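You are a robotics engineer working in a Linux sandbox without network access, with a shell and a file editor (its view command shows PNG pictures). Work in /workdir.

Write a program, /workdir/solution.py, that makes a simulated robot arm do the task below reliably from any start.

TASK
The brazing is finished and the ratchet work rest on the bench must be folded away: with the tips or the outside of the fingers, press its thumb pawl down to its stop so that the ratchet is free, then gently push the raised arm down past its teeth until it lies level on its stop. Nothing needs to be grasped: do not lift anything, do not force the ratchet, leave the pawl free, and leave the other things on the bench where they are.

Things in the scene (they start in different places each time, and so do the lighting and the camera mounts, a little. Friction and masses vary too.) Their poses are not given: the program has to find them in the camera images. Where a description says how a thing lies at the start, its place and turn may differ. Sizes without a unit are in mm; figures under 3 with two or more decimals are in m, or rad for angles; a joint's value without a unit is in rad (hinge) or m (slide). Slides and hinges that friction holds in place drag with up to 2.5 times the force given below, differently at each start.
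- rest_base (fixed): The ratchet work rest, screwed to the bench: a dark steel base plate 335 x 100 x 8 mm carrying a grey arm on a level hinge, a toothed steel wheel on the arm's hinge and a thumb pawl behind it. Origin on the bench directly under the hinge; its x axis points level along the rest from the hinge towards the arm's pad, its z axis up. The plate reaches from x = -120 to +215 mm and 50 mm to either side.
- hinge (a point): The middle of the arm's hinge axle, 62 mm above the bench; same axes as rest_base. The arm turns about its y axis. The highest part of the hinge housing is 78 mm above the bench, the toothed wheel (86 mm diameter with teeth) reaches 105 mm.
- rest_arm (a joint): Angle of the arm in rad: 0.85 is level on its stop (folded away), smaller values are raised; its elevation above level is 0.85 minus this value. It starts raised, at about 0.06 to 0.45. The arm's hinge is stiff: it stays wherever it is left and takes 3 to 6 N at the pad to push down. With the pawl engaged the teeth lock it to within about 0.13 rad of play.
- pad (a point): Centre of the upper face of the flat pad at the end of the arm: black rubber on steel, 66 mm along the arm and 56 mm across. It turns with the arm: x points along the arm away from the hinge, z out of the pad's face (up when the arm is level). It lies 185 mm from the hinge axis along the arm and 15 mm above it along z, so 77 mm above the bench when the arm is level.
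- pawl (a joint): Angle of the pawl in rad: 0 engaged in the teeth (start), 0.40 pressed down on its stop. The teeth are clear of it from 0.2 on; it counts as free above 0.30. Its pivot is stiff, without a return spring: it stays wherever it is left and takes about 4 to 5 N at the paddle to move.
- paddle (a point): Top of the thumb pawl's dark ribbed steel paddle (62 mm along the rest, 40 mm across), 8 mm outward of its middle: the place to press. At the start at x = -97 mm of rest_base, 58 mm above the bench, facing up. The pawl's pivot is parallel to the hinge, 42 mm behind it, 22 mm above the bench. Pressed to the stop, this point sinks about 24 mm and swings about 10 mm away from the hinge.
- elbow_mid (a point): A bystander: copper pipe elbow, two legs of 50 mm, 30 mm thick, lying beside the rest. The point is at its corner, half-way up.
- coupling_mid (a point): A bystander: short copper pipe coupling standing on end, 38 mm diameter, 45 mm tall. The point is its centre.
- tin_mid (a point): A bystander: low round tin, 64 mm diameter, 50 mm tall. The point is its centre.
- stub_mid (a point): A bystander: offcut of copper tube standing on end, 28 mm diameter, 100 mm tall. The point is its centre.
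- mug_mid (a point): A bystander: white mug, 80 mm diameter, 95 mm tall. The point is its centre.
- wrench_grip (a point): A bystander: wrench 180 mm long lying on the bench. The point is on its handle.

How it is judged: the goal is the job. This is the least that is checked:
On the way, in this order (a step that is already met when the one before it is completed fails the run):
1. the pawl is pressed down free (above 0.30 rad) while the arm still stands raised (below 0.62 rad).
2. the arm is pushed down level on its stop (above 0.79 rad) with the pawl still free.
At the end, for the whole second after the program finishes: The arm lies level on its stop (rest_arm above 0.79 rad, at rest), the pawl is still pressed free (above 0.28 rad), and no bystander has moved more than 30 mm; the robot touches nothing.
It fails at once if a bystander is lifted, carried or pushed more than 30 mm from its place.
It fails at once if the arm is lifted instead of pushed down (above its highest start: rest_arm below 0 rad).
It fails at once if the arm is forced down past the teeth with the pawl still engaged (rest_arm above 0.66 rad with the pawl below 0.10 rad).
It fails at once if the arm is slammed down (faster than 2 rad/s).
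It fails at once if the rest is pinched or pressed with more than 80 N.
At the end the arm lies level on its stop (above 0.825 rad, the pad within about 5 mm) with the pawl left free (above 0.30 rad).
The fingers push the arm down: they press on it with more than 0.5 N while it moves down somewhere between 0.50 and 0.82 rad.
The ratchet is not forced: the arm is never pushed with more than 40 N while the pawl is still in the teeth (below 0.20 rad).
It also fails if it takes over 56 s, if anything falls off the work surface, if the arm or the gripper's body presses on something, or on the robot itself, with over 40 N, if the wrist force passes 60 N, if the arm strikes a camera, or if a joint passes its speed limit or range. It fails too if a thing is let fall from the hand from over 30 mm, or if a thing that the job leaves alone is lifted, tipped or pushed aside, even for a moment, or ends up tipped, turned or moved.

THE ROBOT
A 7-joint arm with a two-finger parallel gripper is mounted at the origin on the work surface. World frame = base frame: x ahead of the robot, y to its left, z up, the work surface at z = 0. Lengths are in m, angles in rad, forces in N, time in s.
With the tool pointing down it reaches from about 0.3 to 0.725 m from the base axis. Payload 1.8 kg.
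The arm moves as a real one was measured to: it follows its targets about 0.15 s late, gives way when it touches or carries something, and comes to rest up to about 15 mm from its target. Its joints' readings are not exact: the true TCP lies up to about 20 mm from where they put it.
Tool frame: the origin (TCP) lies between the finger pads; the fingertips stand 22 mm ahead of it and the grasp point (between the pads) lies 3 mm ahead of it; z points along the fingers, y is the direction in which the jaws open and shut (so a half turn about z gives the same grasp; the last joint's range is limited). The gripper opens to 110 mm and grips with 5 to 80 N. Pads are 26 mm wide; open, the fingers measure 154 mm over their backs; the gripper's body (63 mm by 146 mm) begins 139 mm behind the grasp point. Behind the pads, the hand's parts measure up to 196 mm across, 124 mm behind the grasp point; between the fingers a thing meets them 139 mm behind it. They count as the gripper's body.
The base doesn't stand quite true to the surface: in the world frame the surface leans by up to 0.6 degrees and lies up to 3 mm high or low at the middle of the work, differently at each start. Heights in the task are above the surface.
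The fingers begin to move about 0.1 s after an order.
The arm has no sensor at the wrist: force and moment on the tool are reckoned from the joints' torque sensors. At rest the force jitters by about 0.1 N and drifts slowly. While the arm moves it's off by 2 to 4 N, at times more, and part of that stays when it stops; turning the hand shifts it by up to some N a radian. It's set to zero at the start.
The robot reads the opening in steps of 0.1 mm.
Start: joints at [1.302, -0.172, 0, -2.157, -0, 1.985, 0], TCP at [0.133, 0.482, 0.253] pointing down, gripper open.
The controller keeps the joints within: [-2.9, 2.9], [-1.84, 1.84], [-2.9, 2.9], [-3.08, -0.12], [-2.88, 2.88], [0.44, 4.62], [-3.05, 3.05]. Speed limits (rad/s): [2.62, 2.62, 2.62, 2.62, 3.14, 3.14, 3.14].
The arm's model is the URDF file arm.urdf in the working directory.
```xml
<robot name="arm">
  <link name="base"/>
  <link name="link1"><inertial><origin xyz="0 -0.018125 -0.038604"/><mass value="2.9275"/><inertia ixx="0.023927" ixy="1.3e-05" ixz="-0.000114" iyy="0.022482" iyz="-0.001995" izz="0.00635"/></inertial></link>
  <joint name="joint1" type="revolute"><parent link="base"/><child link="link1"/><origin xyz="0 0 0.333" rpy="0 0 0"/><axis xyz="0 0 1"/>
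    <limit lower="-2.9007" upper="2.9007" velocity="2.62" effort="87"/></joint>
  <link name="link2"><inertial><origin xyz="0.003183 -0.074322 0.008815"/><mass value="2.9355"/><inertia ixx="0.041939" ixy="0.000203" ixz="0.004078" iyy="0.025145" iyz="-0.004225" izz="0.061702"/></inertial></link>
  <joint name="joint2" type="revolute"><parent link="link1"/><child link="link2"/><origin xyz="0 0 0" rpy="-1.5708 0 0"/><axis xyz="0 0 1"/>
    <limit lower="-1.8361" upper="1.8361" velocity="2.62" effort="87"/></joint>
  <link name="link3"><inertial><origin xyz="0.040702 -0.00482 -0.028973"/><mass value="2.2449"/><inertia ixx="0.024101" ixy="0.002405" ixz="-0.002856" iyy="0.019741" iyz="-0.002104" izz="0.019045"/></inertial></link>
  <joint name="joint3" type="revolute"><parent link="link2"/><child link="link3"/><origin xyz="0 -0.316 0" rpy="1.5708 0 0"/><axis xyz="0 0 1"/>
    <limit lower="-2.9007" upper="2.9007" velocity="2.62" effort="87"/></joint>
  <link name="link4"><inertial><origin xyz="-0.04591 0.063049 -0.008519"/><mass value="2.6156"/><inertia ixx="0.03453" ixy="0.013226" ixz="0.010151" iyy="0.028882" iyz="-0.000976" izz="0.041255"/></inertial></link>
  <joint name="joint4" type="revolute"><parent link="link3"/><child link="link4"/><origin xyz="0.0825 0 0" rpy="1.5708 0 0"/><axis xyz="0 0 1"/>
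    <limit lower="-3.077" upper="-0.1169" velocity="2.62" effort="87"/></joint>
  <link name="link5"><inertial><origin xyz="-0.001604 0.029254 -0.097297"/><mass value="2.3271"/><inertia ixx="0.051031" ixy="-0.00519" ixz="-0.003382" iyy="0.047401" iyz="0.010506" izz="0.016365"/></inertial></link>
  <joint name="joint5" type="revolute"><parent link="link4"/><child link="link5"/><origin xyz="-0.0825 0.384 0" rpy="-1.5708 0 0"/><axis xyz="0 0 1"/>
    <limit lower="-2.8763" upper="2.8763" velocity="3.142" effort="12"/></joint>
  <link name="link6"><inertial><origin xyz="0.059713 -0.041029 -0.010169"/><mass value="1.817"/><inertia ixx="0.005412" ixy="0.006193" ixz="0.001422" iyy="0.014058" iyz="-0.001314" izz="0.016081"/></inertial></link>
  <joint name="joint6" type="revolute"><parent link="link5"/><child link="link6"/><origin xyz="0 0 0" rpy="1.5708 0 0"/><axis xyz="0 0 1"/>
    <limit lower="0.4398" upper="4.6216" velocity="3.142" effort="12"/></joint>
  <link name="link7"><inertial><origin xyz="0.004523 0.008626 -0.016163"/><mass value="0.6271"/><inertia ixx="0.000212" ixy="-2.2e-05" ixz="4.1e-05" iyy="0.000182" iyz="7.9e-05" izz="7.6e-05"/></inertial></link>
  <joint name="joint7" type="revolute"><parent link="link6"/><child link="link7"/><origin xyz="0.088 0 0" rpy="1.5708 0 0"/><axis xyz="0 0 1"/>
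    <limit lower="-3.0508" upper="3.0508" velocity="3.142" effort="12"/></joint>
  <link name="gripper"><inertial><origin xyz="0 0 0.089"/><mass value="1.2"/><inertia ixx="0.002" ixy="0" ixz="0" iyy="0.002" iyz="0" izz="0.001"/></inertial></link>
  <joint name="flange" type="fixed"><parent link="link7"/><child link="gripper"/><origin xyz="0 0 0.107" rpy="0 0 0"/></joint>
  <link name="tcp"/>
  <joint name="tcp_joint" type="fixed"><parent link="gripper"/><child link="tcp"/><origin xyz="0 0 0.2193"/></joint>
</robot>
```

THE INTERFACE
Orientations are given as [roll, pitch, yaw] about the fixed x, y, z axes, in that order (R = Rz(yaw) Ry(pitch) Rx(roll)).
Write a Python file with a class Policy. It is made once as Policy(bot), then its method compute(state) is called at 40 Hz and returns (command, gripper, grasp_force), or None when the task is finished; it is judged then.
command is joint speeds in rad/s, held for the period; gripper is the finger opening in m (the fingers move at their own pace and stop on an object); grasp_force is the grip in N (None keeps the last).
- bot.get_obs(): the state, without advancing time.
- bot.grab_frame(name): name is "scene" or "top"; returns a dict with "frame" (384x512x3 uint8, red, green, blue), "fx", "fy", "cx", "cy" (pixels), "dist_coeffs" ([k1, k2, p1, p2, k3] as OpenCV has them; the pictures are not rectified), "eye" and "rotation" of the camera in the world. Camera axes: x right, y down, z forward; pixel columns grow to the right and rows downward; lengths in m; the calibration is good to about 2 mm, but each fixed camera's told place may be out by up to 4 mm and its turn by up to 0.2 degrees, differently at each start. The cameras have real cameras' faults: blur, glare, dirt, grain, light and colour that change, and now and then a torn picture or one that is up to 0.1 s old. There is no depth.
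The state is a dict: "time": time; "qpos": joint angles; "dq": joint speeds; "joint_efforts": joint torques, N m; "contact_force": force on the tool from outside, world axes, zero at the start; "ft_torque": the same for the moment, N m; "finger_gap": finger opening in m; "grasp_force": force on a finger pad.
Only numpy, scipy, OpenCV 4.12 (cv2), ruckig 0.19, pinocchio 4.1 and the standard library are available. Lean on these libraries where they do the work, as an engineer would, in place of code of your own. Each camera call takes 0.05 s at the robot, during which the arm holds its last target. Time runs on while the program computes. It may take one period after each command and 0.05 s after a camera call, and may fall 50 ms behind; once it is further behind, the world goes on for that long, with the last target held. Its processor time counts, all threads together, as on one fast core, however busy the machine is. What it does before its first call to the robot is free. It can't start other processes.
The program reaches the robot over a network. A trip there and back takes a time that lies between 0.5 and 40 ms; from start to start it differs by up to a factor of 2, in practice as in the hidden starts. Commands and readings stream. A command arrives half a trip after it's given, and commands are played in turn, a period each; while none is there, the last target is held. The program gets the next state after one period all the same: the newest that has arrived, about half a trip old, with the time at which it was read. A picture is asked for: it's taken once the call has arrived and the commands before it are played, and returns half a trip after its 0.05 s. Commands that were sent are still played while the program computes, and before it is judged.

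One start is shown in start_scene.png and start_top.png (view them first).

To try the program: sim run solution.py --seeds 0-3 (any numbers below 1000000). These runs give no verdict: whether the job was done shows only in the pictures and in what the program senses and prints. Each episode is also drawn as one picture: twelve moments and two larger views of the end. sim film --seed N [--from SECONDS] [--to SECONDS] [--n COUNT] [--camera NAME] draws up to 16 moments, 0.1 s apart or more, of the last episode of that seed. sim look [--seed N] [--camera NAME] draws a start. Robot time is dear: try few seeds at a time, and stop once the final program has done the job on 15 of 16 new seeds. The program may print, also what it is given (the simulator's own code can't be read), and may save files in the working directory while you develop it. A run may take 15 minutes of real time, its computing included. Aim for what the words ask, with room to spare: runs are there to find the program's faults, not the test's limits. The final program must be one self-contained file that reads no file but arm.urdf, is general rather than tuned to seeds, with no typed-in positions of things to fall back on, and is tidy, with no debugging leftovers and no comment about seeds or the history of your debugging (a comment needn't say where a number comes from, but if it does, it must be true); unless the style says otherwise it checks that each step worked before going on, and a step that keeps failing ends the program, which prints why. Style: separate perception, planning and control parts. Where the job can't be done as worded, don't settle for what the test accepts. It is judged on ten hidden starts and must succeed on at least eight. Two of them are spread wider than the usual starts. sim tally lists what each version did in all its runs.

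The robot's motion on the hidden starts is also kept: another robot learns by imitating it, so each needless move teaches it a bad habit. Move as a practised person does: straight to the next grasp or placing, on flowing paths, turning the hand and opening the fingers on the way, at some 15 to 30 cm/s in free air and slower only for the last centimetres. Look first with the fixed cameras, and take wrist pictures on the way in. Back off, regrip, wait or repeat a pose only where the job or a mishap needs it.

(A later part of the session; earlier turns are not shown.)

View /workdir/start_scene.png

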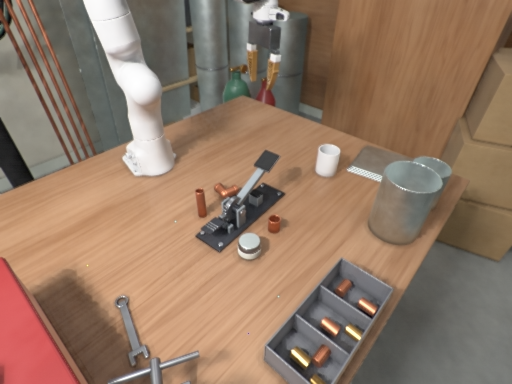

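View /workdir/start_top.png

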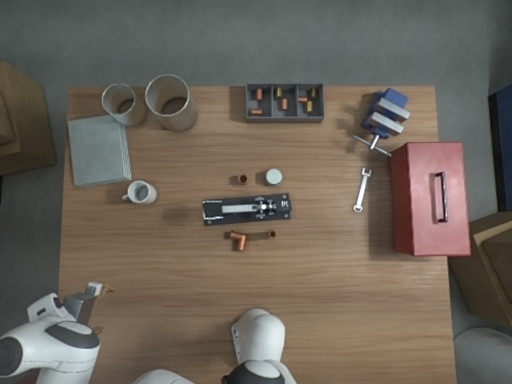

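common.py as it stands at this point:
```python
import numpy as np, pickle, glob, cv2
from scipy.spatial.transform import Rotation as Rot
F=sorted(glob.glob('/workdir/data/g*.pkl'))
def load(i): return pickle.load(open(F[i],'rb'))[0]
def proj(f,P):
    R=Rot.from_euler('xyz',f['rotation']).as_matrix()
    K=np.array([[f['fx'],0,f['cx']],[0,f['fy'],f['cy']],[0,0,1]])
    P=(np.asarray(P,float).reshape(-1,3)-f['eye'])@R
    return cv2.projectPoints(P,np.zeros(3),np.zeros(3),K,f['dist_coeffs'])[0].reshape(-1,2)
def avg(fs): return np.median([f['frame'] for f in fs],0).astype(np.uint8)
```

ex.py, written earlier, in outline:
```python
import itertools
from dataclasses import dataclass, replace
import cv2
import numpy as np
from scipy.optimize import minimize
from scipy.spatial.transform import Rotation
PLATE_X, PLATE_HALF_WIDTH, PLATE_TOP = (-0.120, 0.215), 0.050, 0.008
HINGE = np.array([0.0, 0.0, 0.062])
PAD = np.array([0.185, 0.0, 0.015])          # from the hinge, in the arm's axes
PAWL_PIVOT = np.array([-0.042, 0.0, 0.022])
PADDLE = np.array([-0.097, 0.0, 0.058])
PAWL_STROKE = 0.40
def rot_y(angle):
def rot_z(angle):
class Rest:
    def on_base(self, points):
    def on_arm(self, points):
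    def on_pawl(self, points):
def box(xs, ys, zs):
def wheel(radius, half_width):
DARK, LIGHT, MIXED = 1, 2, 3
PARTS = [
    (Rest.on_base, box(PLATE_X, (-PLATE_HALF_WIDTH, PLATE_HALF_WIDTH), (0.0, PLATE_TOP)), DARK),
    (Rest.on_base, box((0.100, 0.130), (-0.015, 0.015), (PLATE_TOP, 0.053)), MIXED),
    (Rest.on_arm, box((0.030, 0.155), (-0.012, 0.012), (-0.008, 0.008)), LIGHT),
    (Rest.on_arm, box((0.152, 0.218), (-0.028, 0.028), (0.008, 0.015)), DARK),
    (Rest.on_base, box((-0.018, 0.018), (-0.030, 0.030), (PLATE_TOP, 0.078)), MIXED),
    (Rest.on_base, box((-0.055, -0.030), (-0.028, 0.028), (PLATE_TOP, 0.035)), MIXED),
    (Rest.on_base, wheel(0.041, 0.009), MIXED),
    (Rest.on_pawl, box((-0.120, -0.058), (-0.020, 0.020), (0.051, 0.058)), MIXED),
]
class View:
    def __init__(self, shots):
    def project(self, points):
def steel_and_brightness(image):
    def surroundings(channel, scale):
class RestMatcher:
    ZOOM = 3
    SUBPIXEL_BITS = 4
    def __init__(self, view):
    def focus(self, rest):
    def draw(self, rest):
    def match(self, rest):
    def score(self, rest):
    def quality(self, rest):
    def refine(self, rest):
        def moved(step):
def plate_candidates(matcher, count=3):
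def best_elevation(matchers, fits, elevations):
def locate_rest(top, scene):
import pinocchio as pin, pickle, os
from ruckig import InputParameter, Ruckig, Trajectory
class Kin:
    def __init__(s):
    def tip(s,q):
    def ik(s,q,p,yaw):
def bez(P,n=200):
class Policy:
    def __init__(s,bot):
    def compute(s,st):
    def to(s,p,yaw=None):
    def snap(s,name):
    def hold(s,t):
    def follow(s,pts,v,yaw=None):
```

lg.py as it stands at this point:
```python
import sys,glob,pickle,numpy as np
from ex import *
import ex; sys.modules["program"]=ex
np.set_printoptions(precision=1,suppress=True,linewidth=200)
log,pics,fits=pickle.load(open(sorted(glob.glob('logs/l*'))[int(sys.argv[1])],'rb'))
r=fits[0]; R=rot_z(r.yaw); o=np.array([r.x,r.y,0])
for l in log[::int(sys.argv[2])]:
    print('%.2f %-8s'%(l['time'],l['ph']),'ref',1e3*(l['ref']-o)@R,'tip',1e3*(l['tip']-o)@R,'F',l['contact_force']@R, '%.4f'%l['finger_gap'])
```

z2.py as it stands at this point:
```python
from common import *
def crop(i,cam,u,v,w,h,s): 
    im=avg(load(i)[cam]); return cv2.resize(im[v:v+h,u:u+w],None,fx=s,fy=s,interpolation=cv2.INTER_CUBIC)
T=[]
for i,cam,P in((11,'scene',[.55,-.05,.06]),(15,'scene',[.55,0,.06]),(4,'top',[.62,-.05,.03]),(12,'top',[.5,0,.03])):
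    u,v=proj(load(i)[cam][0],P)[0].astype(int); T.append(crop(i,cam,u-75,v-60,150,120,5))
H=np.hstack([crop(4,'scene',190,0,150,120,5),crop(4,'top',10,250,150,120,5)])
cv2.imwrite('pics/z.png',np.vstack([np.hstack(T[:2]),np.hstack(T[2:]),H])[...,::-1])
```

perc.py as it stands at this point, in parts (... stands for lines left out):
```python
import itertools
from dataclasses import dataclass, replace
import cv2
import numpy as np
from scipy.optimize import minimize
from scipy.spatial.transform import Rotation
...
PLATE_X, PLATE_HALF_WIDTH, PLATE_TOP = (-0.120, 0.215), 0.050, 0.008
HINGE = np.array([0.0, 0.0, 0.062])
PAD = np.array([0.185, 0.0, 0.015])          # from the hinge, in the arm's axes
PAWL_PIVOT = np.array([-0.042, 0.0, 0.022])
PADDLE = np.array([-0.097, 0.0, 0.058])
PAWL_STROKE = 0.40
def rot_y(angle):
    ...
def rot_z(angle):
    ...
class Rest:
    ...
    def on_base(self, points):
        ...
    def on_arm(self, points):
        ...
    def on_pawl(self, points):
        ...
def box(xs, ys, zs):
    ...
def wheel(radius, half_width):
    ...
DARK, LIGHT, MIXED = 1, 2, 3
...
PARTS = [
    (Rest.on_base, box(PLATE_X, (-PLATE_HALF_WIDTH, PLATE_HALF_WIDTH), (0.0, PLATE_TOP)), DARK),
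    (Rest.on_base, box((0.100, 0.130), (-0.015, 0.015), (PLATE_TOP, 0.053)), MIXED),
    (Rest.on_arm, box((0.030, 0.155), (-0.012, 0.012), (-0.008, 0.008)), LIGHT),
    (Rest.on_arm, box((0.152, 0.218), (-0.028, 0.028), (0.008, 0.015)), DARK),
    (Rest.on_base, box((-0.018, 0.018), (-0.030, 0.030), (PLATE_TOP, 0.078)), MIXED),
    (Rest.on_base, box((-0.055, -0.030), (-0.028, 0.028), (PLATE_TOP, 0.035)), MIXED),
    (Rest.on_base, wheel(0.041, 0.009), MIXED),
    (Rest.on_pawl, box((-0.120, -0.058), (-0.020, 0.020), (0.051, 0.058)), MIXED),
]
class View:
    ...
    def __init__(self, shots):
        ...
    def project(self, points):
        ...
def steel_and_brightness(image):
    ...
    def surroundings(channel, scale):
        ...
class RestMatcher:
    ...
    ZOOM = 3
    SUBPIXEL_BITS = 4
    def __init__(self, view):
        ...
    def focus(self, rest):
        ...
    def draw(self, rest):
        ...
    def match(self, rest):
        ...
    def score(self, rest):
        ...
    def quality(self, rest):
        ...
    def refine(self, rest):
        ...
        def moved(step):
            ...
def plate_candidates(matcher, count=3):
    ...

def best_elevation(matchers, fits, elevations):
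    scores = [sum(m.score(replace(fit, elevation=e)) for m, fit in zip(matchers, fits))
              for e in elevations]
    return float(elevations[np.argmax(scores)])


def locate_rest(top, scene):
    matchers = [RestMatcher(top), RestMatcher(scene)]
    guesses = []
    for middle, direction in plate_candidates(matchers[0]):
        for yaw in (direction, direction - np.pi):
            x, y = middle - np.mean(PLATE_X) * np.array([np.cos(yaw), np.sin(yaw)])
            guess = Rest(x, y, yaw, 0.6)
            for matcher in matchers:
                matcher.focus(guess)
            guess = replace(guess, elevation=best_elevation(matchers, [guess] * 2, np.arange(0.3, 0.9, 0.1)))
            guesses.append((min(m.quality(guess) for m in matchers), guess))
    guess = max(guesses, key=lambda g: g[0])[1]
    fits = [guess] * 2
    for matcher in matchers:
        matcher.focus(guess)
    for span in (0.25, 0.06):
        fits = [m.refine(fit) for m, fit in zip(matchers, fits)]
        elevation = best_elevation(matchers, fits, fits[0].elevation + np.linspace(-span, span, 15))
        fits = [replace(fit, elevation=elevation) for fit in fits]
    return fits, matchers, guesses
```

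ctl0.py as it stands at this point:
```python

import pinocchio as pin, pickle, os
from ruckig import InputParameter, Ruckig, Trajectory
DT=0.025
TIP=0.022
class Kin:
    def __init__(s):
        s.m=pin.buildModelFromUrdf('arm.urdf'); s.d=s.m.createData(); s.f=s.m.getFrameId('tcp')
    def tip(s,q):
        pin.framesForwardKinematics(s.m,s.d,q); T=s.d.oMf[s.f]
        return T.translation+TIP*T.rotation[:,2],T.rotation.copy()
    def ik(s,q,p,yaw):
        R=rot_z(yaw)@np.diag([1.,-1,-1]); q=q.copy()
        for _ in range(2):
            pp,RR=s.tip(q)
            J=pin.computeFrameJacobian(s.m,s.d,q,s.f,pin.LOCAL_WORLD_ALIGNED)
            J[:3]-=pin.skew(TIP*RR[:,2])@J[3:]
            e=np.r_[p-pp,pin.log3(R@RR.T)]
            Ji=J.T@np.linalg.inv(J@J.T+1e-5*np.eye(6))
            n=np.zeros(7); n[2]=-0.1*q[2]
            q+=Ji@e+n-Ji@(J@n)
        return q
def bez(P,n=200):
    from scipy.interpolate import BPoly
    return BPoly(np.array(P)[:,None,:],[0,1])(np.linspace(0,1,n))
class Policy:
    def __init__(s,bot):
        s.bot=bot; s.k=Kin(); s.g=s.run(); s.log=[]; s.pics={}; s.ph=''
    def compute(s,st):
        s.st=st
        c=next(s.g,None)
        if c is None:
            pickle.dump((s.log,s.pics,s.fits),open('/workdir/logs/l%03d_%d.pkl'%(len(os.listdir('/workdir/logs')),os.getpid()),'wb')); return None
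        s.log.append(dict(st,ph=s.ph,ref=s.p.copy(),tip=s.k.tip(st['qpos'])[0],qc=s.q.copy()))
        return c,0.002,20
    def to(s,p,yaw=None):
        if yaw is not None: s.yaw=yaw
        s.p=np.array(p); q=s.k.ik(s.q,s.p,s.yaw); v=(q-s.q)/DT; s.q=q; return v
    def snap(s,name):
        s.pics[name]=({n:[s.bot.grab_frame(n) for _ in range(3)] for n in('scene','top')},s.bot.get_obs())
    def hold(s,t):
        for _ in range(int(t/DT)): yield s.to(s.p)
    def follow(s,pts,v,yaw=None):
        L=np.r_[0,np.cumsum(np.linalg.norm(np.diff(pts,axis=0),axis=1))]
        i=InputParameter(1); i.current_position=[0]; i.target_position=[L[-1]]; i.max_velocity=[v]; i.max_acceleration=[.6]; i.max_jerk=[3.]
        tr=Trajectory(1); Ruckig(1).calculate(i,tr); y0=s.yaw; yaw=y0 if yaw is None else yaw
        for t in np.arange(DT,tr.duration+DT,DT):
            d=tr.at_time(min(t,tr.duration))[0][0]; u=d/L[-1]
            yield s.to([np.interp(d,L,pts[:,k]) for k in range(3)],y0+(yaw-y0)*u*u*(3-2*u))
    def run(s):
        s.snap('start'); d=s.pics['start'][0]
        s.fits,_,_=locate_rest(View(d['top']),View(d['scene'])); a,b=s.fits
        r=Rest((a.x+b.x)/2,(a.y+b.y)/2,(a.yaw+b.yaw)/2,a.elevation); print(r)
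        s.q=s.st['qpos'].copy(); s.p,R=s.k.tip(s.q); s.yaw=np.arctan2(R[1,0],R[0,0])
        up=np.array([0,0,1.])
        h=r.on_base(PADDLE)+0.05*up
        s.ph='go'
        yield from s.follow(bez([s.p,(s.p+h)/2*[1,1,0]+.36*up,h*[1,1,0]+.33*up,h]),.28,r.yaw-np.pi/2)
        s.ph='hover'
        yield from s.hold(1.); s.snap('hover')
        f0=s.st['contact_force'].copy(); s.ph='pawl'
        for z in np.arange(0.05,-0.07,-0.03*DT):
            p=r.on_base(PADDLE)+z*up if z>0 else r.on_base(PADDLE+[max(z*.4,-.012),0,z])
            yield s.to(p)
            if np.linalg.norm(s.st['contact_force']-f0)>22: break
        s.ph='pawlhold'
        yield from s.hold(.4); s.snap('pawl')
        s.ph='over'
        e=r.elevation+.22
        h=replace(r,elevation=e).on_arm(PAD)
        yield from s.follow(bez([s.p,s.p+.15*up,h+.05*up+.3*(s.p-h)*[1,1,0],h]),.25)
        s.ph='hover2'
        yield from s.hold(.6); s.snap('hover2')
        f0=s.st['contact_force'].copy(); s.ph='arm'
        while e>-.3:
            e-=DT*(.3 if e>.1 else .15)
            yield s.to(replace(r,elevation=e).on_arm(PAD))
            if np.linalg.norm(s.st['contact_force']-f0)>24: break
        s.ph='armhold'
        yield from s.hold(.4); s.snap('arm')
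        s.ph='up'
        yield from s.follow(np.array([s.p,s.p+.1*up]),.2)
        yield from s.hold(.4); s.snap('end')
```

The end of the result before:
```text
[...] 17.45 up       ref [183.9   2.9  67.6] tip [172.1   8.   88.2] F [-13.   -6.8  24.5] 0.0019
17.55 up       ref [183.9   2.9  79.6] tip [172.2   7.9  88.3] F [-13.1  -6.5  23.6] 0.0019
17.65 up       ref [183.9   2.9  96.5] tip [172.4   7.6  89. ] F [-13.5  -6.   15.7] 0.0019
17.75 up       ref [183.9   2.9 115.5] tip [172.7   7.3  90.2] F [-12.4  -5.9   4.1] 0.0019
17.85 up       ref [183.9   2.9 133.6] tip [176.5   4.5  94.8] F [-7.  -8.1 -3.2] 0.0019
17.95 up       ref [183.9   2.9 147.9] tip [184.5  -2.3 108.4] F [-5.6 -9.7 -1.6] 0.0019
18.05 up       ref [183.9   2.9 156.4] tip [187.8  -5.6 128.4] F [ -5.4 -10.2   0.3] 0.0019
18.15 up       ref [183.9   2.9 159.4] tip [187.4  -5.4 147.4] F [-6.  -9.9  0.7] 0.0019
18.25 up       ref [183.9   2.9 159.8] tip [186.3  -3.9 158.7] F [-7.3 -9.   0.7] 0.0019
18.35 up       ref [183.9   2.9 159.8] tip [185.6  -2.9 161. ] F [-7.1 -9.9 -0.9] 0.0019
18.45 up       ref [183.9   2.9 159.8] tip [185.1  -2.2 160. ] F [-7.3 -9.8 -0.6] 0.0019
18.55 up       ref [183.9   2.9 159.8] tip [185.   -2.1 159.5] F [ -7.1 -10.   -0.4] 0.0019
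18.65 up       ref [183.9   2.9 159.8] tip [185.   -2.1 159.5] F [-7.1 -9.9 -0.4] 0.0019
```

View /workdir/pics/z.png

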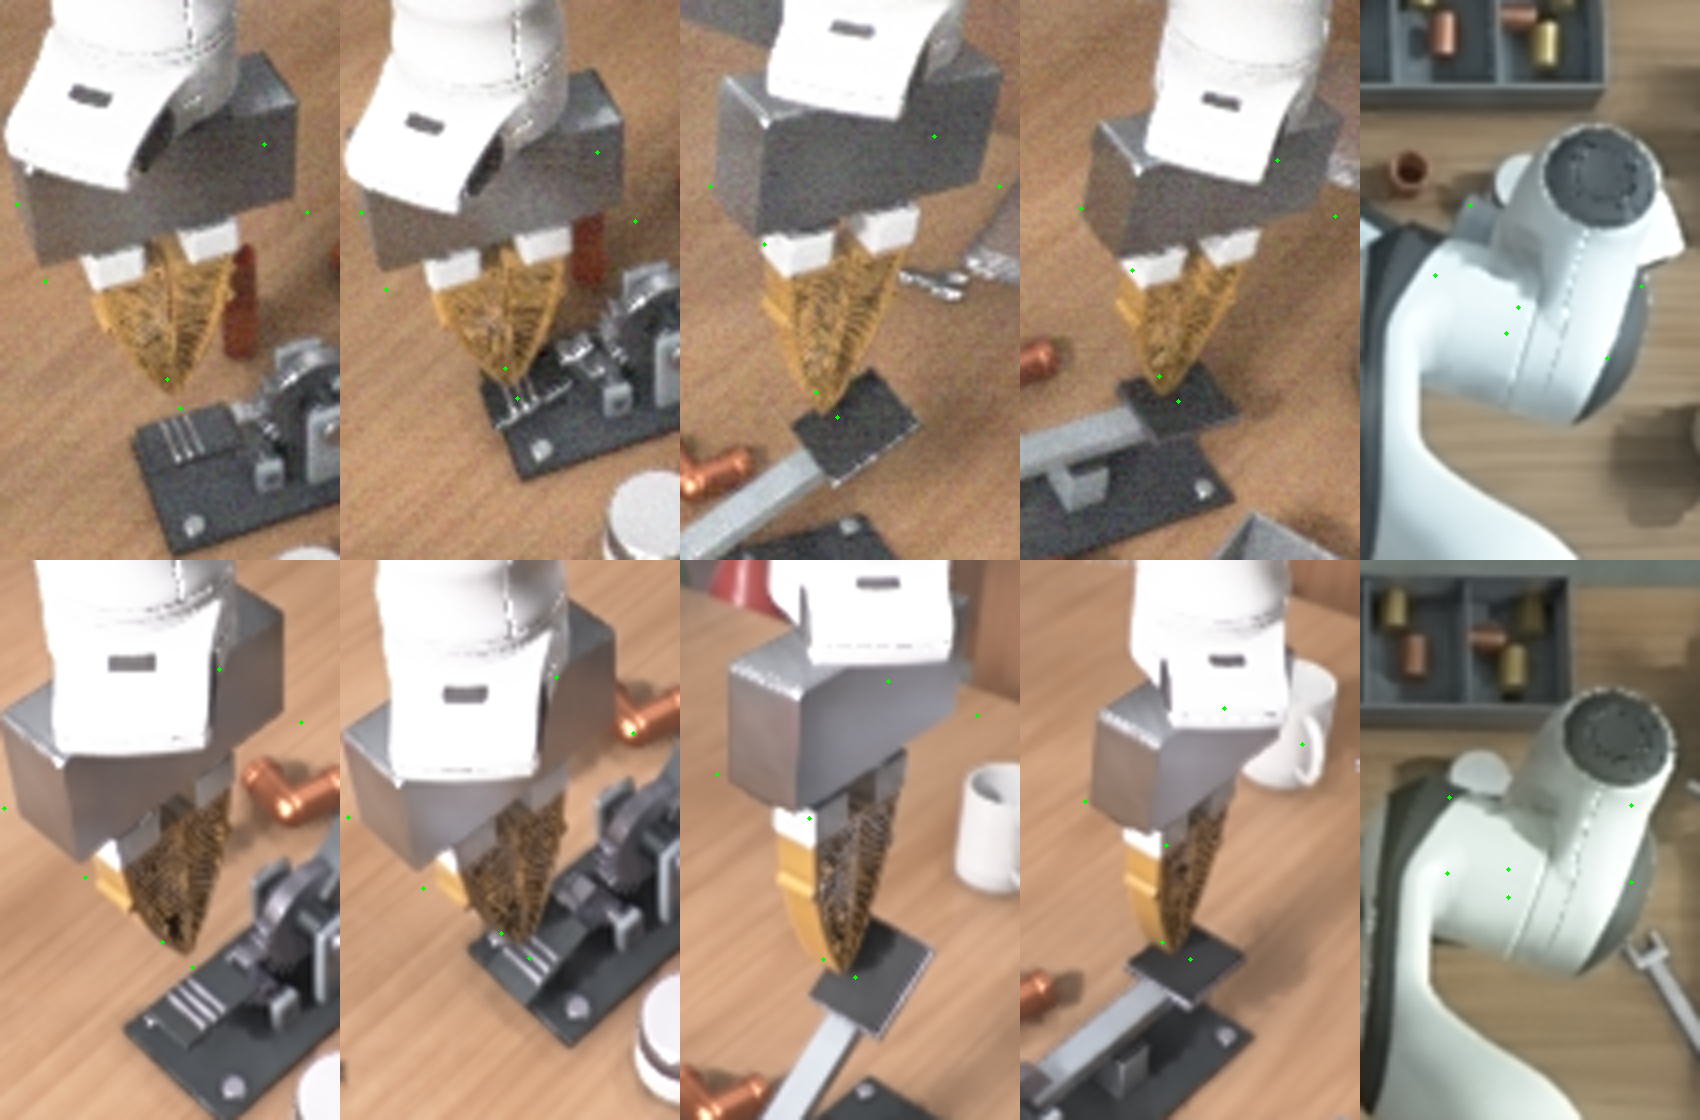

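```bash
cd /workdir; cat > t3.py <<'E'
import sys
from common import *
from ex import *
import ex; sys.modules['program']=ex
from scipy.ndimage import map_coordinates
np.set_printoptions(precision=2,suppress=True,linewidth=200)
k=Kin()
for z in(.03,.08,.15,.23,.27):
    q=np.array([0,.3,0,-2,0,2.3,0.])
    for r in np.arange(.5,.85,.005):
        for _ in range(5): q=k.ik(q,np.array([r,0,z]),0)
        if np.linalg.norm(k.tip(q)[0]-[r,0,z])>1e-3 or q[3]>-.55: break
    print('z',z,'reach',r)
# rectified paddle patches
T=[]
def patch(V,fit):
    g=np.stack(np.broadcast_arrays(np.arange(-.135,-.05,.0005)[None],np.arange(-.03,.03,.0005)[:,None],.059),-1)
    return cv2.remap(V.image,V.project(fit.on_pawl(g)).astype(np.float32),None,cv2.INTER_CUBIC).clip(0,255).astype(np.uint8)
for i in range(16):
    d=load(i); V=View(d['scene']); fits,_,_=locate_rest(View(d['top']),V); T.append(patch(V,fits[1]))
print(np.c_[np.arange(-135,-50,.5),np.mean(T,axis=(0,3))[40:80].mean(0)][30:120:2].T)
for fn in sorted(glob.glob('logs/l*')):
    log,pics,fits=pickle.load(open(fn,'rb')); V=View(pics['end'][0]['scene'])
    T+= [patch(V,replace(fits[1],pawl=a)) for a in(0,.4)]
cv2.imwrite('pics/z.png',np.vstack([np.hstack(T[j*5:j*5+5]) for j in range(4)])[...,::-1])
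# jar rim height
d=load(2)
cv2.imwrite('pics/z2.png',np.hstack([avg(d['scene']),avg(d['top'])])[...,::-1])
E
python3 t3.py; python3 lg.py 1 6 | grep -E 'pawl|arm' | cut -c1-120
```

View /workdir/pics/z.png

View /workdir/pics/z2.png

```text
z 0.03 reach 0.8100000000000003
z 0.08 reach 0.8050000000000003
z 0.15 reach 0.7900000000000003
z 0.23 reach 0.7650000000000002
z 0.27 reach 0.7500000000000002
[[-120.   -119.   -118.   -117.   -116.   -115.   -114.   -113.   -112.   -111.   -110.   -109.   -108.   -107.   -106.   -105.   -104.   -103.   -102.   -101.   -100.    -99.    -98.    -97.
   -96.    -95.    -94.    -93.    -92.    -91.    -90.    -89.    -88.    -87.    -86.    -85.    -84.    -83.    -82.    -81.    -80.    -79.    -78.    -77.    -76.  ]
 [ 113.52  104.49   96.42   91.49   89.51   88.88   88.63   88.69   89.24   90.6    93.65  100.02  111.8   129.78  150.64  167.07  173.71  169.58  156.39  141.44  131.93  133.08  144.27  158.13
   166.9   165.2   153.06  138.16  129.21  132.65  146.68  162.78  171.5   167.96  153.5   134.22  114.8   100.13   91.51   87.84   87.21   87.98   89.03   89.52   89.55]]
6.29 pawl     ref [-94.7   3.8 105.8] tip [-96.9   9.1 105.6] F [ 5.6 -1.1  0.5] 0.0019
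6.44 pawl     ref [-94.7   3.8 101.2] tip [-96.9   9.1 105.6] F [ 5.6 -1.1  0.5] 0.0019
6.59 pawl     ref [-94.7   3.8  96.8] tip [-96.9   9.2 104.8] F [ 5.6 -1.   1.1] 0.0019
6.74 pawl     ref [-94.7   3.8  92.2] tip [-96.9   9.1 100.3] F [ 5.2 -1.8  1. ] 0.0019
6.89 pawl     ref [-94.7   3.8  87.8] tip [-97.    9.   94.6] F [ 5.1 -2.3  0.7] 0.0019
7.04 pawl     ref [-94.7   3.8  83.2] tip [-97.1   8.8  90. ] F [ 4.9 -1.8  0.8] 0.0019
7.19 pawl     ref [-94.7   3.8  78.7] tip [-97.1   8.8  85.9] F [ 4.8 -2.4  0.8] 0.0019
7.34 pawl     ref [-94.7   3.8  74.2] tip [-97.1   8.9  81.4] F [ 5.4 -2.6  0.9] 0.0019
7.49 pawl     ref [-94.7   3.8  69.7] tip [-97.1   8.9  76.8] F [ 5.3 -2.   0.3] 0.0019
7.64 pawl     ref [-94.7   3.8  65.2] tip [-97.1   8.9  72.3] F [ 5.5 -1.6  0. ] 0.0019
7.79 pawl     ref [-94.7   3.8  60.7] tip [-97.4   8.7  70. ] F [ 5.9 -0.8  4.5] 0.0019
7.94 pawl     ref [-95.4   3.8  56.2] tip [-97.5   8.8  69.3] F [ 5.  -1.   5.5] 0.0019
8.09 pawl     ref [-97.2   3.8  51.7] tip [-99.2   8.8  66.6] F [ 4.2 -0.8  5.9] 0.0019
8.24 pawl     ref [-99.    3.8  47.2] tip [-101.9    8.7   61.9] F [ 4.2 -1.2  5.8] 0.0019
8.39 pawl     ref [-100.8    3.8   42.7] tip [-104.4    8.7   56.7] F [ 3.9 -0.8  5.8] 0.0019
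8.54 pawl     ref [-102.6    3.7   38.2] tip [-106.3    8.6   51.6] F [ 3.7 -0.8  5.1] 0.0019
8.69 pawl     ref [-104.4    3.7   33.7] tip [-107.5    8.5   48.5] F [ 4.6  0.4 12.2] 0.0019
8.84 pawl     ref [-106.2    3.7   29.2] tip [-107.6    8.7   48.4] F [ 5.2  0.2 12.3] 0.0019
8.99 pawl     ref [-106.7    3.7   24.7] tip [-108.     8.7   47.9] F [ 6.3  0.4 16. ] 0.0019
9.14 pawl     ref [-106.7    3.7   20.2] tip [-108.7    8.4   47.2] F [ 6.3  0.9 20. ] 0.0019
9.29 pawlhold ref [-106.7    3.7   18. ] tip [-108.8    8.4   46.8] F [ 6.4  1.7 23.6] 0.0021
9.44 pawlhold ref [-106.7    3.7   18. ] tip [-108.8    8.4   46.6] F [ 6.6  2.2 25.6] 0.0021
9.59 pawlhold ref [-106.7    3.7   18. ] tip [-108.8    8.4   46.7] F [ 6.5  2.4 25.6] 0.0021
13.22 arm      ref [113.8   4.3 210.4] tip [107.9   3.5 212.9] F [ 6.1 -1.8  0.1] 0.0019
13.38 arm      ref [120.3   4.3 205.2] tip [109.5   3.8 212.6] F [ 5.6 -1.8  0.9] 0.0019
13.53 arm      ref [126.7   4.3 199.8] tip [116.5   6.2 209.1] F [ 5.5 -1.3  0.4] 0.0019
13.68 arm      ref [132.7   4.3 194.1] tip [123.9   8.8 203. ] F [ 6.6 -1.2  0.6] 0.0019
13.82 arm      ref [138.5   4.3 188.1] tip [127.8   8.9 199.2] F [ 3.3 -1.2  3.7] 0.0019
13.97 arm      ref [144.1   4.3 181.8] tip [131.2   9.  195.6] F [ 2.7 -1.4  3.6] 0.0019
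14.12 arm      ref [149.3   4.3 175.3] tip [137.1   8.9 188.8] F [ 2.5 -1.5  3.5] 0.0019
14.28 arm      ref [154.3   4.4 168.6] tip [143.    8.8 181.4] F [ 2.9 -1.3  3. ] 0.0019
14.43 arm      ref [158.9   4.4 161.6] tip [147.7   8.8 174.7] F [ 2.5 -1.5  3.2] 0.0019
14.57 arm      ref [163.2   4.4 154.5] tip [152.2   8.7 168. ] F [ 2.3 -1.5  3.5] 0.0019
14.72 arm      ref [167.2   4.4 147.2] tip [156.4   8.7 160.8] F [ 2.2 -1.5  3.3] 0.0019
14.88 arm      ref [170.9   4.4 139.6] tip [160.3   8.6 153.4] F [ 1.9 -1.5  3.4] 0.0019
15.03 arm      ref [174.2   4.4 132. ] tip [163.9   8.6 145.9] F [ 0.6 -1.7  3.2] 0.0019
15.18 arm      ref [177.2   4.4 124.2] tip [167.1   8.5 138.3] F [ 0.7 -1.7  3.1] 0.0019
15.32 arm      ref [179.8   4.4 116.3] tip [169.9   8.5 130.6] F [ 0.7 -1.8  2.8] 0.0019
15.47 arm      ref [182.1   4.4 108.2] tip [172.5   8.4 122.8] F [ 1.2 -1.4  3.5] 0.0019
15.62 arm      ref [184.    4.4 100.1] tip [174.7   8.4 114.9] F [ 1.1 -1.4  3.9] 0.0019
15.78 arm      ref [185.3   4.4  93.2] tip [176.5   8.3 106.9] F [ 1.1 -1.1  4.5] 0.0019
15.93 arm      ref [185.9   4.4  89.1] tip [178.2   8.2  99.1] F [ 1.1 -1.2  4.3] 0.0019
16.07 arm      ref [186.5   4.4  85. ] tip [179.5   8.2  94.2] F [ 1.6 -0.6  4.1] 0.0019
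16.23 arm      ref [187.    4.4  80.8] tip [180.2   8.2  91.1] F [ 1.9 -0.1  4.1] 0.0019
16.38 arm      ref [187.3   4.4  76.7] tip [180.4   8.1  88. ] F [ 0.5  1.1 10.2] 0.0019
16.52 arm      ref [187.6   4.4  72.5] tip [180.4   8.1  87.9] F [ 0.5  1.3 10.8] 0.0019
16.68 arm      ref [187.8   4.4  68.3] tip [180.4   8.1  87.6] F [ 0.2  1.7 14.5] 0.0019
16.82 arm      ref [187.9   4.4  64.2] tip [180.4   8.2  87.2] F [ 0.1  2.4 18.1] 0.0019
16.98 arm      ref [187.9   4.4  60. ] tip [180.4   8.2  86.9] F [-0.2  3.1 22. ] 0.0019
17.12 armhold  ref [187.9   4.4  60. ] tip [180.4   8.2  86.6] F [-0.2  3.9 25.5] 0.0019
17.27 armhold  ref [187.9   4.4  60. ] tip [180.4   8.2  86.6] F [-0.3  4.  25.6] 0.0019
```

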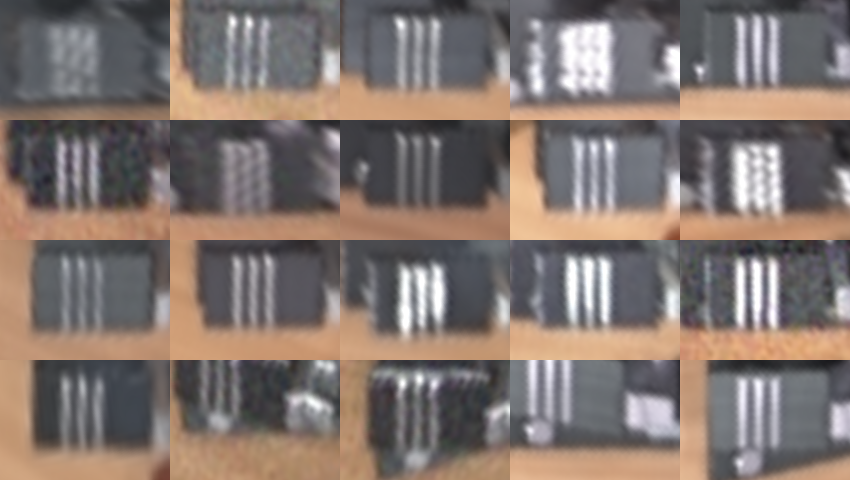

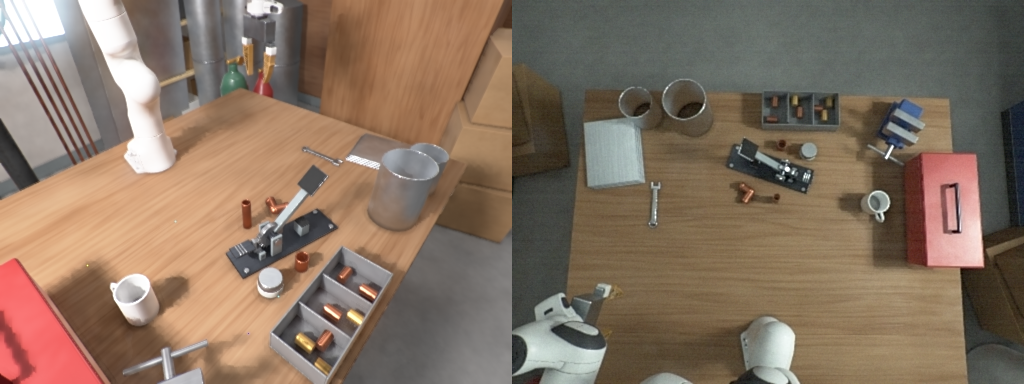

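```bash
cd /workdir; cat > build.py <<'B'
src=open('perc.py').read()
head='''"""Folds the ratchet work rest away: frees its pawl, then pushes its arm down level.

Perception fits a box model of the rest to the two fixed cameras. Planning lays
fingertip paths in the rest's axes. Control follows them and feels for the stops.
"""
import itertools
from collections import deque
from dataclasses import dataclass, replace

import cv2
import numpy as np
import pinocchio as pin
from ruckig import InputParameter, Ruckig, Trajectory
from scipy.interpolate import BPoly
from scipy.optimize import minimize
from scipy.spatial.transform import Rotation

cv2.setNumThreads(1)

PERIOD = 0.025
UP = np.array([0.0, 0.0, 1.0])


class StepFailed(Exception):
    """A step cannot be completed; the message says why."""


'''
body=src[src.index('# ------'):src.index('def locate_rest')]
open('solution.py','w').write(head+body+open('tail.py').read())
B
cat > tail.py <<'E'
def rough_rest(matchers):
    """The plate candidate, either way round, that looks most like the rest in every view."""
    guesses = []
    for middle, direction in plate_candidates(matchers[0]):
        for yaw in (direction, direction - np.pi):
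            x, y = middle - np.mean(PLATE_X) * np.array([np.cos(yaw), np.sin(yaw)])
            guess = Rest(x, y, yaw, 0.0)
            for matcher in matchers:
                matcher.focus(guess)
            elevation = best_elevation(matchers, [guess] * len(matchers), np.arange(0.3, 0.95, 0.1))
            guess = replace(guess, elevation=elevation)
            guesses.append((min(m.quality(guess) for m in matchers), guess))
    return max(guesses, key=lambda rated: rated[0])[1]


def pawl_angle(view, rest):
    """The angle at which the paddle's bright ribs stand out most from its plain face."""
    def face(xs):
        return box(xs, np.linspace(-0.016, 0.016, 9), [PADDLE[2]])

    def brightness(points):
        pixels = view.project(points).astype(np.float32)[None]
        return np.log(cv2.remap(view.image, pixels, None, cv2.INTER_LINEAR).mean(axis=2) + 10.0).mean()

    ribs = face(np.linspace(-0.106, -0.087, 12))
    plain = face([-0.114, -0.112, -0.081, -0.078])
    poses = [replace(rest, pawl=angle) for angle in np.linspace(0.0, PAWL_STROKE, 11)]
    return max(poses, key=lambda pose: brightness(pose.on_pawl(ribs)) - brightness(pose.on_pawl(plain))).pawl


class Perception:
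    """Finds the rest, and later reads its joints, with the fixed cameras."""
    SHOTS = 3
    MIN_QUALITY = 0.22
    MAX_DISAGREEMENT = 0.025

    def __init__(self, bot):
        self.bot = bot
        self.in_scene = None

    def view(self, camera):
        return View([self.bot.grab_frame(camera) for _ in range(self.SHOTS)])

    def find_rest(self):
        """The rest's pose, or None if the two cameras do not both show it."""
        matchers = [RestMatcher(self.view(camera)) for camera in ("top", "scene")]
        guess = rough_rest(matchers)
        for matcher in matchers:
            matcher.focus(guess)
        # Each camera gets its own fit, as each has its own calibration error.
        fits = [guess, guess]
        for span in (0.25, 0.06):
            fits = [m.refine(fit) for m, fit in zip(matchers, fits)]
            elevation = best_elevation(matchers, fits, fits[0].elevation + np.linspace(-span, span, 15))
            fits = [replace(fit, elevation=elevation) for fit in fits]
        top, scene = fits
        if (min(m.quality(fit) for m, fit in zip(matchers, fits)) < self.MIN_QUALITY
                or np.hypot(top.x - scene.x, top.y - scene.y) > self.MAX_DISAGREEMENT):
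            return None
        self.in_scene = scene
        return Rest((top.x + scene.x) / 2, (top.y + scene.y) / 2, (top.yaw + scene.yaw) / 2, elevation)

    def read_joints(self):
        """Arm elevation and pawl angle from the scene camera, which sees under the hand."""
        view = self.view("scene")
        matcher = RestMatcher(view)
        matcher.focus(self.in_scene)
        elevation = best_elevation([matcher], [self.in_scene], np.arange(-0.04, 0.87, 0.02))
        return elevation, pawl_angle(view, self.in_scene)


# ----------------------------------------------------------------------------
# Planning (paths are those of the point between the fingertips)
# ----------------------------------------------------------------------------
STANDOFF = 0.038        # the slow approach begins this far from a surface
OVERTRAVEL = 0.060      # a stroke runs on past its stop, since the robot gives way
CLEARANCE = 0.040
TALLEST_BYSTANDER = 0.100


class Path:
    """A polyline, addressed by the distance along it."""

    def __init__(self, *pieces):
        points = np.vstack(pieces)
        steps = np.linalg.norm(np.diff(points, axis=0), axis=1)
        self.points = points[np.r_[True, steps > 1e-7]]
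        self.distances = np.r_[0.0, np.cumsum(steps[steps > 1e-7])]
        self.length = self.distances[-1]

    def at(self, distance):
        return np.array([np.interp(distance, self.distances, axis) for axis in self.points.T])

    def heading(self, distance):
        distance = np.clip(distance, 0.0, self.length)
        chord = self.at(distance + 0.002) - self.at(distance - 0.002)
        return chord / np.linalg.norm(chord)

    def onward_from(self, point):
        """What is left of the path beyond its nearest point to this one."""
        nearest = np.argmin(np.linalg.norm(self.points - point, axis=1))
        return Path(point, self.points[min(nearest + 1, len(self.points) - 1):])


def bezier(*controls):
    return BPoly(np.array(controls)[:, None, :], [0.0, 1.0])(np.linspace(0.0, 1.0, 120))


def at_height(point, z):
    return np.array([point[0], point[1], z])


def hand_yaw(rest, current):
    """Jaws across the rest, by the smaller turn that leaves the last joint room."""
    places = [rest.on_base(PADDLE), rest.on_base(HINGE + PAD)]
    options = [yaw for yaw in rest.yaw + np.pi * np.arange(-2, 3)
               if all(abs(np.arctan2(p[1], p[0]) - yaw) < 2.75 for p in places)]
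    return min(options, key=lambda yaw: abs(yaw - current))


def paddle_approach(rest, aim):
    """Straight down onto the paddle, `aim` nearer to the hinge than its press point."""
    spot = rest.on_base(PADDLE + [aim, 0.0, 0.0])
    return Path(spot + STANDOFF * UP, spot - 0.035 * UP)


def pawl_stroke(rest, start):
    """The paddle's swing, begun wherever it was touched."""
    swing = np.array([replace(rest, pawl=angle).on_pawl(PADDLE) for angle in np.linspace(0.0, PAWL_STROKE, 12)])
    swing += start - swing[0]
    return Path(swing, swing[-1] - OVERTRAVEL * UP)


def arm_stroke(rest, height_error):
    """The pad's arc, from a standoff above the raised pad to beyond the stop."""
    elevations = np.linspace(rest.elevation + STANDOFF / PAD[0], 0.0, 100)
    arc = np.array([replace(rest, elevation=e).on_arm(PAD) for e in elevations]) + height_error * UP
    return Path(arc, np.linspace(arc[-1], arc[-1] - OVERTRAVEL * UP, 30))


def clears_bench(points, rest):
    """Whether the hand passes over the raised arm and over anything standing near the paddle."""
    arm = rest.on_arm(box(np.linspace(0.09, 0.218, 5), (-0.028, 0.028), [PAD[2]]))
    aside = np.linalg.norm(points[:, None, :2] - arm[None, :, :2], axis=2)
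    underside = np.interp(aside, [0.05, 0.09, 0.13, 0.14], [0.0, 0.12, 0.12, 1.0])
    over_arm = points[:, None, 2] + underside - arm[None, :, 2]
    away = np.linalg.norm(points[:, :2] - points[-1, :2], axis=1) > 0.03
    return over_arm.min() > CLEARANCE and np.all(points[away, 2] > TALLEST_BYSTANDER + CLEARANCE)


def way_to_paddle(rest, start, goal):
    """The lowest sweep that clears the bench and ends heading straight down."""
    for z in np.arange(0.18, 0.50, 0.02):
        points = bezier(start, at_height(start + (goal - start) / 3, max(z, start[2])), at_height(goal, z), goal)
        if clears_bench(points, rest):
            return Path(points)
    raise StepFailed("there is no clear way to the paddle")


def way_to_pad(start, tip, stroke):
    """Straight up until the fingers are clear, over the wheel, and in along the stroke."""
    clear = at_height(start, max(start[2], tip[2]) + 0.005)
    goal = stroke.at(0.0)
    rise = 0.6 * np.linalg.norm(goal[:2] - clear[:2])
    return Path(start, bezier(clear, clear + rise * UP, goal - 0.06 * stroke.heading(0.0), goal))


def way_off(start, tip, direction):
    """Away from a pressed surface, far enough for the scene camera to see it."""
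    return Path(start, tip + 0.07 * direction)


# ----------------------------------------------------------------------------
# Control (motions are generators that yield one joint-speed command per period)
# ----------------------------------------------------------------------------
class Kinematics:
    TIP_AHEAD = 0.022
    LIMIT_MARGIN = 0.08

    def __init__(self):
        self.model = pin.buildModelFromUrdf("arm.urdf")
        self.data = self.model.createData()
        self.tcp = self.model.getFrameId("tcp")

    def tip_pose(self, q):
        pin.framesForwardKinematics(self.model, self.data, q)
        tcp = self.data.oMf[self.tcp]
        return tcp.translation + self.TIP_AHEAD * tcp.rotation[:, 2], tcp.rotation.copy()

    def step_towards(self, q, point, yaw):
        """Joints near q that put the tip on the point, pointing down, with the elbow kept up."""
        tip, rotation = self.tip_pose(q)
        jacobian = pin.computeFrameJacobian(self.model, self.data, q, self.tcp, pin.LOCAL_WORLD_ALIGNED)
        jacobian[:3] -= pin.skew(self.TIP_AHEAD * rotation[:, 2]) @ jacobian[3:]
        wanted = rot_z(yaw) @ np.diag([1.0, -1.0, -1.0])
        error = np.r_[point - tip, pin.log3(wanted @ rotation.T)]
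        inverse = jacobian.T @ np.linalg.inv(jacobian @ jacobian.T + 1e-4 * np.eye(6))
        posture = np.zeros(7)
        posture[2] = -0.1 * q[2]
        step = posture + inverse @ (error - jacobian @ posture)
        step /= max(1.0, np.max(np.abs(step) / (0.6 * PERIOD * self.model.velocityLimit)))
        return np.clip(q + step, self.model.lowerPositionLimit + self.LIMIT_MARGIN,
                       self.model.upperPositionLimit - self.LIMIT_MARGIN)


@dataclass(frozen=True)
class Push:
    """How a push ended."""
    stopped: bool       # against something firm
    travel: float       # of the tip, from where the push began


class Controller:
    FREE_SPEED, ACCELERATION, JERK = 0.27, 0.6, 3.0
    LAG_PERIODS = 8
    TRIM_GAIN, MAX_TRIM = 2.0, 0.02
    TOUCH_FORCE = 2.2
    STOP_FORCE, STOP_OVER_DRAG = 15.0, 7.0
    COLLISION_FORCE = 28.0

    def __init__(self, kinematics, state):
        self.kinematics = kinematics
        self.joints = np.array(state["qpos"])
        self.target, rotation = kinematics.tip_pose(self.joints)
        self.yaw = np.arctan2(rotation[1, 0], rotation[0, 0])
        self.past_targets = deque([self.target], maxlen=self.LAG_PERIODS)
        self.trim = np.zeros(3)
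        self.free_force = np.zeros(3)
        self.sense(state)

    def sense(self, state):
        self.tip = self.kinematics.tip_pose(np.array(state["qpos"]))[0]
        self.force = np.array(state["contact_force"])

    def load(self, heading):
        """Force against the heading, over what the sensor read in free air."""
        return -(self.force - self.free_force) @ heading

    def command(self, target):
        self.target = target
        self.past_targets.append(target)
        joints = self.kinematics.step_towards(self.joints, target + self.trim, self.yaw)
        speeds, self.joints = (joints - self.joints) / PERIOD, joints
        return speeds

    def track_free_air(self, heading, speed):
        """Follows the force sensor's drift and trims away the tip's sideways tracking error."""
        self.free_force += 0.08 * (self.force - self.free_force)
        if speed < 0.18:
            error = self.past_targets[0] - self.tip
            error -= (error @ heading) * heading
            self.trim = np.clip(self.trim + self.TRIM_GAIN * PERIOD * error, -self.MAX_TRIM, self.MAX_TRIM)

    def travel(self, path, end_speed=0.0, yaw=None):
        """Follows a path through free air; an end speed hands over to the next motion."""
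        limits = InputParameter(1)
        limits.current_position, limits.target_position = [0.0], [path.length]
        limits.target_velocity, limits.max_velocity = [end_speed], [self.FREE_SPEED]
        limits.max_acceleration, limits.max_jerk = [self.ACCELERATION], [self.JERK]
        profile = Trajectory(1)
        Ruckig(1).calculate(limits, profile)
        first_yaw, turn = self.yaw, 0.0 if yaw is None else yaw - self.yaw
        for t in np.linspace(0.0, profile.duration, int(np.ceil(profile.duration / PERIOD)) + 1)[1:]:
            (distance,), (speed,), _ = profile.at_time(t)
            heading, share = path.heading(distance), distance / path.length
            if -self.force @ heading > self.COLLISION_FORCE:
                raise StepFailed("the hand ran into something")
            self.track_free_air(heading, speed if share > 0.5 and end_speed else np.inf)
            self.yaw = first_yaw + turn * share * share * (3 - 2 * share)
            yield self.command(path.at(distance))

    def approach(self, path, speed):
        """Moves along the path until the fingers touch; returns whether they did."""
        felt = 0
        for distance in np.arange(speed * PERIOD, path.length, speed * PERIOD):
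            heading = path.heading(distance)
            felt = felt + 1 if self.load(heading) > self.TOUCH_FORCE else 0
            if felt == 2:
                return True
            if not felt:
                self.track_free_air(heading, speed)
            yield self.command(path.at(distance))
        return False

    def push(self, path, speed_at, min_travel, max_force):
        """Pushes along the path until the tip stalls on a stop or the force reaches its limit."""
        start, distance = self.tip, 0.0
        recent_tips, drags = deque(maxlen=8), deque([0.0], maxlen=12)
        while distance < path.length:
            heading = path.heading(distance)
            load, travel = self.load(heading), np.linalg.norm(self.tip - start)
            recent_tips.append(self.tip)
            stalled = (self.tip - recent_tips[0]) @ heading < 0.0015
            if not stalled:
                drags.append(load)
            firm = load > max(self.STOP_FORCE, np.median(drags) + self.STOP_OVER_DRAG)
            if (stalled and firm and travel > min_travel
                    or np.linalg.norm(self.force - self.free_force) > max_force):
                return Push(True, travel)
            easing = np.interp(max_force - load, [3.0, 10.0], [0.35, 1.0])
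            distance += easing * speed_at(path.length - distance) * PERIOD
            yield self.command(path.at(distance))
        return Push(False, np.linalg.norm(self.tip - start))

    def settle(self):
        """Lets the robot catch up with its target."""
        for _ in range(self.LAG_PERIODS):
            yield self.command(self.target)


# ----------------------------------------------------------------------------
# The job
# ----------------------------------------------------------------------------
class Policy:
    ATTEMPTS = 3
    # Two spread tips cover the narrow paddle even when the hand is well off its middle.
    FINGER_GAP, GRIP_FORCE = 0.022, 30.0
    PAWL_SPEED, ARM_SPEED, LANDING_SPEED = 0.045, 0.07, 0.04
    PAWL_FORCE_LIMIT, ARM_FORCE_LIMIT = 30.0, 25.0
    MIN_PAWL_TRAVEL = 0.014
    PAWL_FREE, ARM_LEVEL = 0.30, 0.05

    def __init__(self, bot):
        self.perception = Perception(bot)
        self.kinematics = Kinematics()
        self.control = None
        self.steps = self.job()

    def compute(self, state):
        if self.control is None:
            self.control = Controller(self.kinematics, state)
        self.control.sense(state)
        try:
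            return next(self.steps), self.FINGER_GAP, self.GRIP_FORCE
        except StopIteration:
            return None
        except StepFailed as failure:
            print(f"Giving up: {failure}.")
            return None

    def job(self):
        rest = self.find_rest()
        height_error = yield from self.free_pawl(rest)
        for _ in range(self.ATTEMPTS):
            on_stop = yield from self.fold_arm(rest, height_error)
            elevation, pawl = self.perception.read_joints()
            if on_stop and elevation < self.ARM_LEVEL and pawl > self.PAWL_FREE:
                print("The arm lies level on its stop and the pawl is free.")
                return
            print(f"Not folded yet: arm {elevation:.2f} rad above level, pawl at {pawl:.2f} rad.")
            rest = replace(rest, elevation=max(elevation, 0.0))
            if pawl <= self.PAWL_FREE:
                height_error = yield from self.free_pawl(rest)
        raise StepFailed("the arm will not stay level on its stop with the pawl free")

    def find_rest(self):
        for _ in range(self.ATTEMPTS):
            rest = self.perception.find_rest()
            if rest is not None:
                return rest
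        raise StepFailed("the cameras do not show the work rest")

    def free_pawl(self, rest):
        """Presses the pawl to its stop; returns how much too high the tip reads there."""
        control, aim = self.control, 0.0
        stop_height = replace(rest, pawl=PAWL_STROKE).on_pawl(PADDLE)[2]
        for _ in range(self.ATTEMPTS):
            approach = paddle_approach(rest, aim)
            way = way_to_paddle(rest, control.target, approach.at(0.0))
            yield from control.travel(way, self.PAWL_SPEED, hand_yaw(rest, control.yaw))
            push = Push(False, 0.0)
            if (yield from control.approach(approach, self.PAWL_SPEED)):
                push = yield from control.push(pawl_stroke(rest, control.target), lambda _: self.PAWL_SPEED,
                                               self.MIN_PAWL_TRAVEL, self.PAWL_FORCE_LIMIT)
            height_error = control.tip[2] - stop_height
            if push.stopped and push.travel > self.MIN_PAWL_TRAVEL and abs(height_error) < 0.028:
                return height_error
            yield from self.back_off(UP)
            if self.perception.read_joints()[1] > self.PAWL_FREE:
                return np.clip(height_error, -0.015, 0.015)
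            # Stalled high, the tip had too little lever; otherwise it went past the paddle's end.
            aim += -0.012 if push.stopped and height_error > 0.0 else 0.015
            print("The pawl is not free yet; pressing again.")
        raise StepFailed("the pawl will not go down to its stop")

    def fold_arm(self, rest, height_error):
        """Pushes the arm down and withdraws; returns whether it met its stop at the level height."""
        control = self.control
        stroke = arm_stroke(rest, height_error)
        yield from control.travel(way_to_pad(control.target, control.tip, stroke), self.ARM_SPEED)
        push = Push(False, 0.0)
        if (yield from control.approach(stroke, self.ARM_SPEED)):
            push = yield from control.push(stroke.onward_from(control.target), self.arm_speed,
                                           rest.elevation * PAD[0] - 0.025, self.ARM_FORCE_LIMIT)
        above_level = control.tip[2] - height_error - (HINGE + PAD)[2]
        elevation = np.arcsin(np.clip(above_level / PAD[0], 0.0, 1.0))
        yield from self.back_off(rot_z(rest.yaw) @ rot_y(-elevation) @ UP)
        return push.stopped and above_level < 0.02

    def arm_speed(self, path_left):
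        return np.interp(path_left - OVERTRAVEL, [0.0, 0.025], [self.LANDING_SPEED, self.ARM_SPEED])

    def back_off(self, direction):
        yield from self.control.travel(way_off(self.control.target, self.control.tip, direction))
        yield from self.control.settle()
E
cat > devtail.py <<'E'


import pickle, os
_P=Policy
class Policy(_P):
    def __init__(s,bot):
        super().__init__(bot); s.log=[]; s.views=[]; s.ph=''; s.bot=bot; s.pics={}
        v=s.perception.view
        def view(c):
            sh=[bot.grab_frame(c) for _ in range(3)]; s.views.append((c,sh)); return View(sh)
        s.perception.view=view
        rj=s.perception.read_joints
        def read():
            r=rj(); print('joints',np.round(r,2)); return r
        s.perception.read_joints=read
    def find_rest(s):
        s.rest=super().find_rest(); print('rest',np.round(list(vars(s.rest).values()),3))
        for n in('travel','approach','push'):
            def wrap(f,n=n):
                def g(*a,**k):
                    s.ph=n; r=yield from f(*a,**k); c=s.control
                    if n!='travel':
                        print('%.2f'%s.t,n,r,'tip',np.round(1e3*(c.tip-s.rest.on_base([0,0,0]))@rot_z(s.rest.yaw)),'F',np.round((c.force-c.free_force)@rot_z(s.rest.yaw),1),'trim',np.round(c.trim*1e3))
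                    return r
                return g
            setattr(s.control,n,wrap(getattr(s.control,n)))
        return s.rest
    def compute(s,st):
        s.t=st['time']; r=super().compute(st); c=s.control
        s.log.append(dict(st,ph=s.ph,ref=c.target.copy(),tip=c.tip.copy(),trim=c.trim.copy(),f0=c.free_force.copy(),cmd=None if r is None else r[0]))
        if r is None:
            pickle.dump((s.log,s.views,vars(s.rest),vars(s.perception.in_scene)),open('/workdir/logs/m%03d_%d.pkl'%(len(os.listdir('/workdir/logs')),os.getpid()),'wb'))
        return r
E
python3 build.py; cat solution.py devtail.py > dev.py
cat > t4.py <<'E'
import sys
from common import *
from solution import *
import ex; sys.modules['program']=ex
class B:
    def __init__(s,d): s.d=d; s.n=0
    def grab_frame(s,c): s.n+=1; return s.d[c][s.n%3]
k=Kinematics(); p0=k.tip_pose(np.array([1.302,-.172,0,-2.157,0,1.985,0]))[0]
for i in range(16):
    P=Perception(B(load(i))); r=P.find_rest(); w=way_to_paddle(r,p0,paddle_approach(r,0).at(0))
    print(i,np.round([r.elevation,*P.read_joints()],2),'len %.2f zmax %.2f'%(w.length,w.points[:,2].max()),round(hand_yaw(r,1.3),2))
for fn in sorted(glob.glob('logs/l*')):
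    log,pics,fits=pickle.load(open(fn,'rb')); P=Perception(B(pics['start'][0])); P.find_rest()
    for n in('hover','hover2','end'):
        P.bot=B(pics[n][0]); print(n,P.read_joints())
E
python3 t4.py
```

```text
0 [0.39 0.38 0.  ] len 0.67 zmax 0.23 1.93
1 [0.54 0.54 0.04] len 0.82 zmax 0.23 1.08
2 [0.75 0.74 0.  ] len 0.81 zmax 0.23 1.26
3 [0.46 0.46 0.  ] len 0.77 zmax 0.23 1.94
4 [0.66 0.64 0.  ] len 0.87 zmax 0.23 1.51
5 [0.76 0.74 0.  ] len 0.78 zmax 0.23 1.16
6 [0.46 0.46 0.  ] len 0.67 zmax 0.23 1.7
7 [0.53 0.54 0.  ] len 0.80 zmax 0.23 1.36
8 [0.5 0.5 0. ] len 0.84 zmax 0.23 1.23
9 [0.7 0.7 0. ] len 0.71 zmax 0.23 1.7
10 [0.5 0.5 0. ] len 0.84 zmax 0.23 1.09
11 [0.7 0.7 0. ] len 0.82 zmax 0.23 1.2
12 [0.68 0.7  0.  ] len 0.74 zmax 0.23 1.38
13 [0.7 0.7 0. ] len 0.85 zmax 0.23 1.41
14 [0.73 0.74 0.  ] len 0.90 zmax 0.23 1.49
15 [0.48 0.48 0.  ] len 0.70 zmax 0.23 0.91
hover (0.5399999999999999, np.float64(0.04))
hover2 (0.52, np.float64(0.4))
end (0.019999999999999997, np.float64(0.4))
hover (0.62, np.float64(0.0))
hover2 (0.64, np.float64(0.4))
end (0.0, np.float64(0.4))
```

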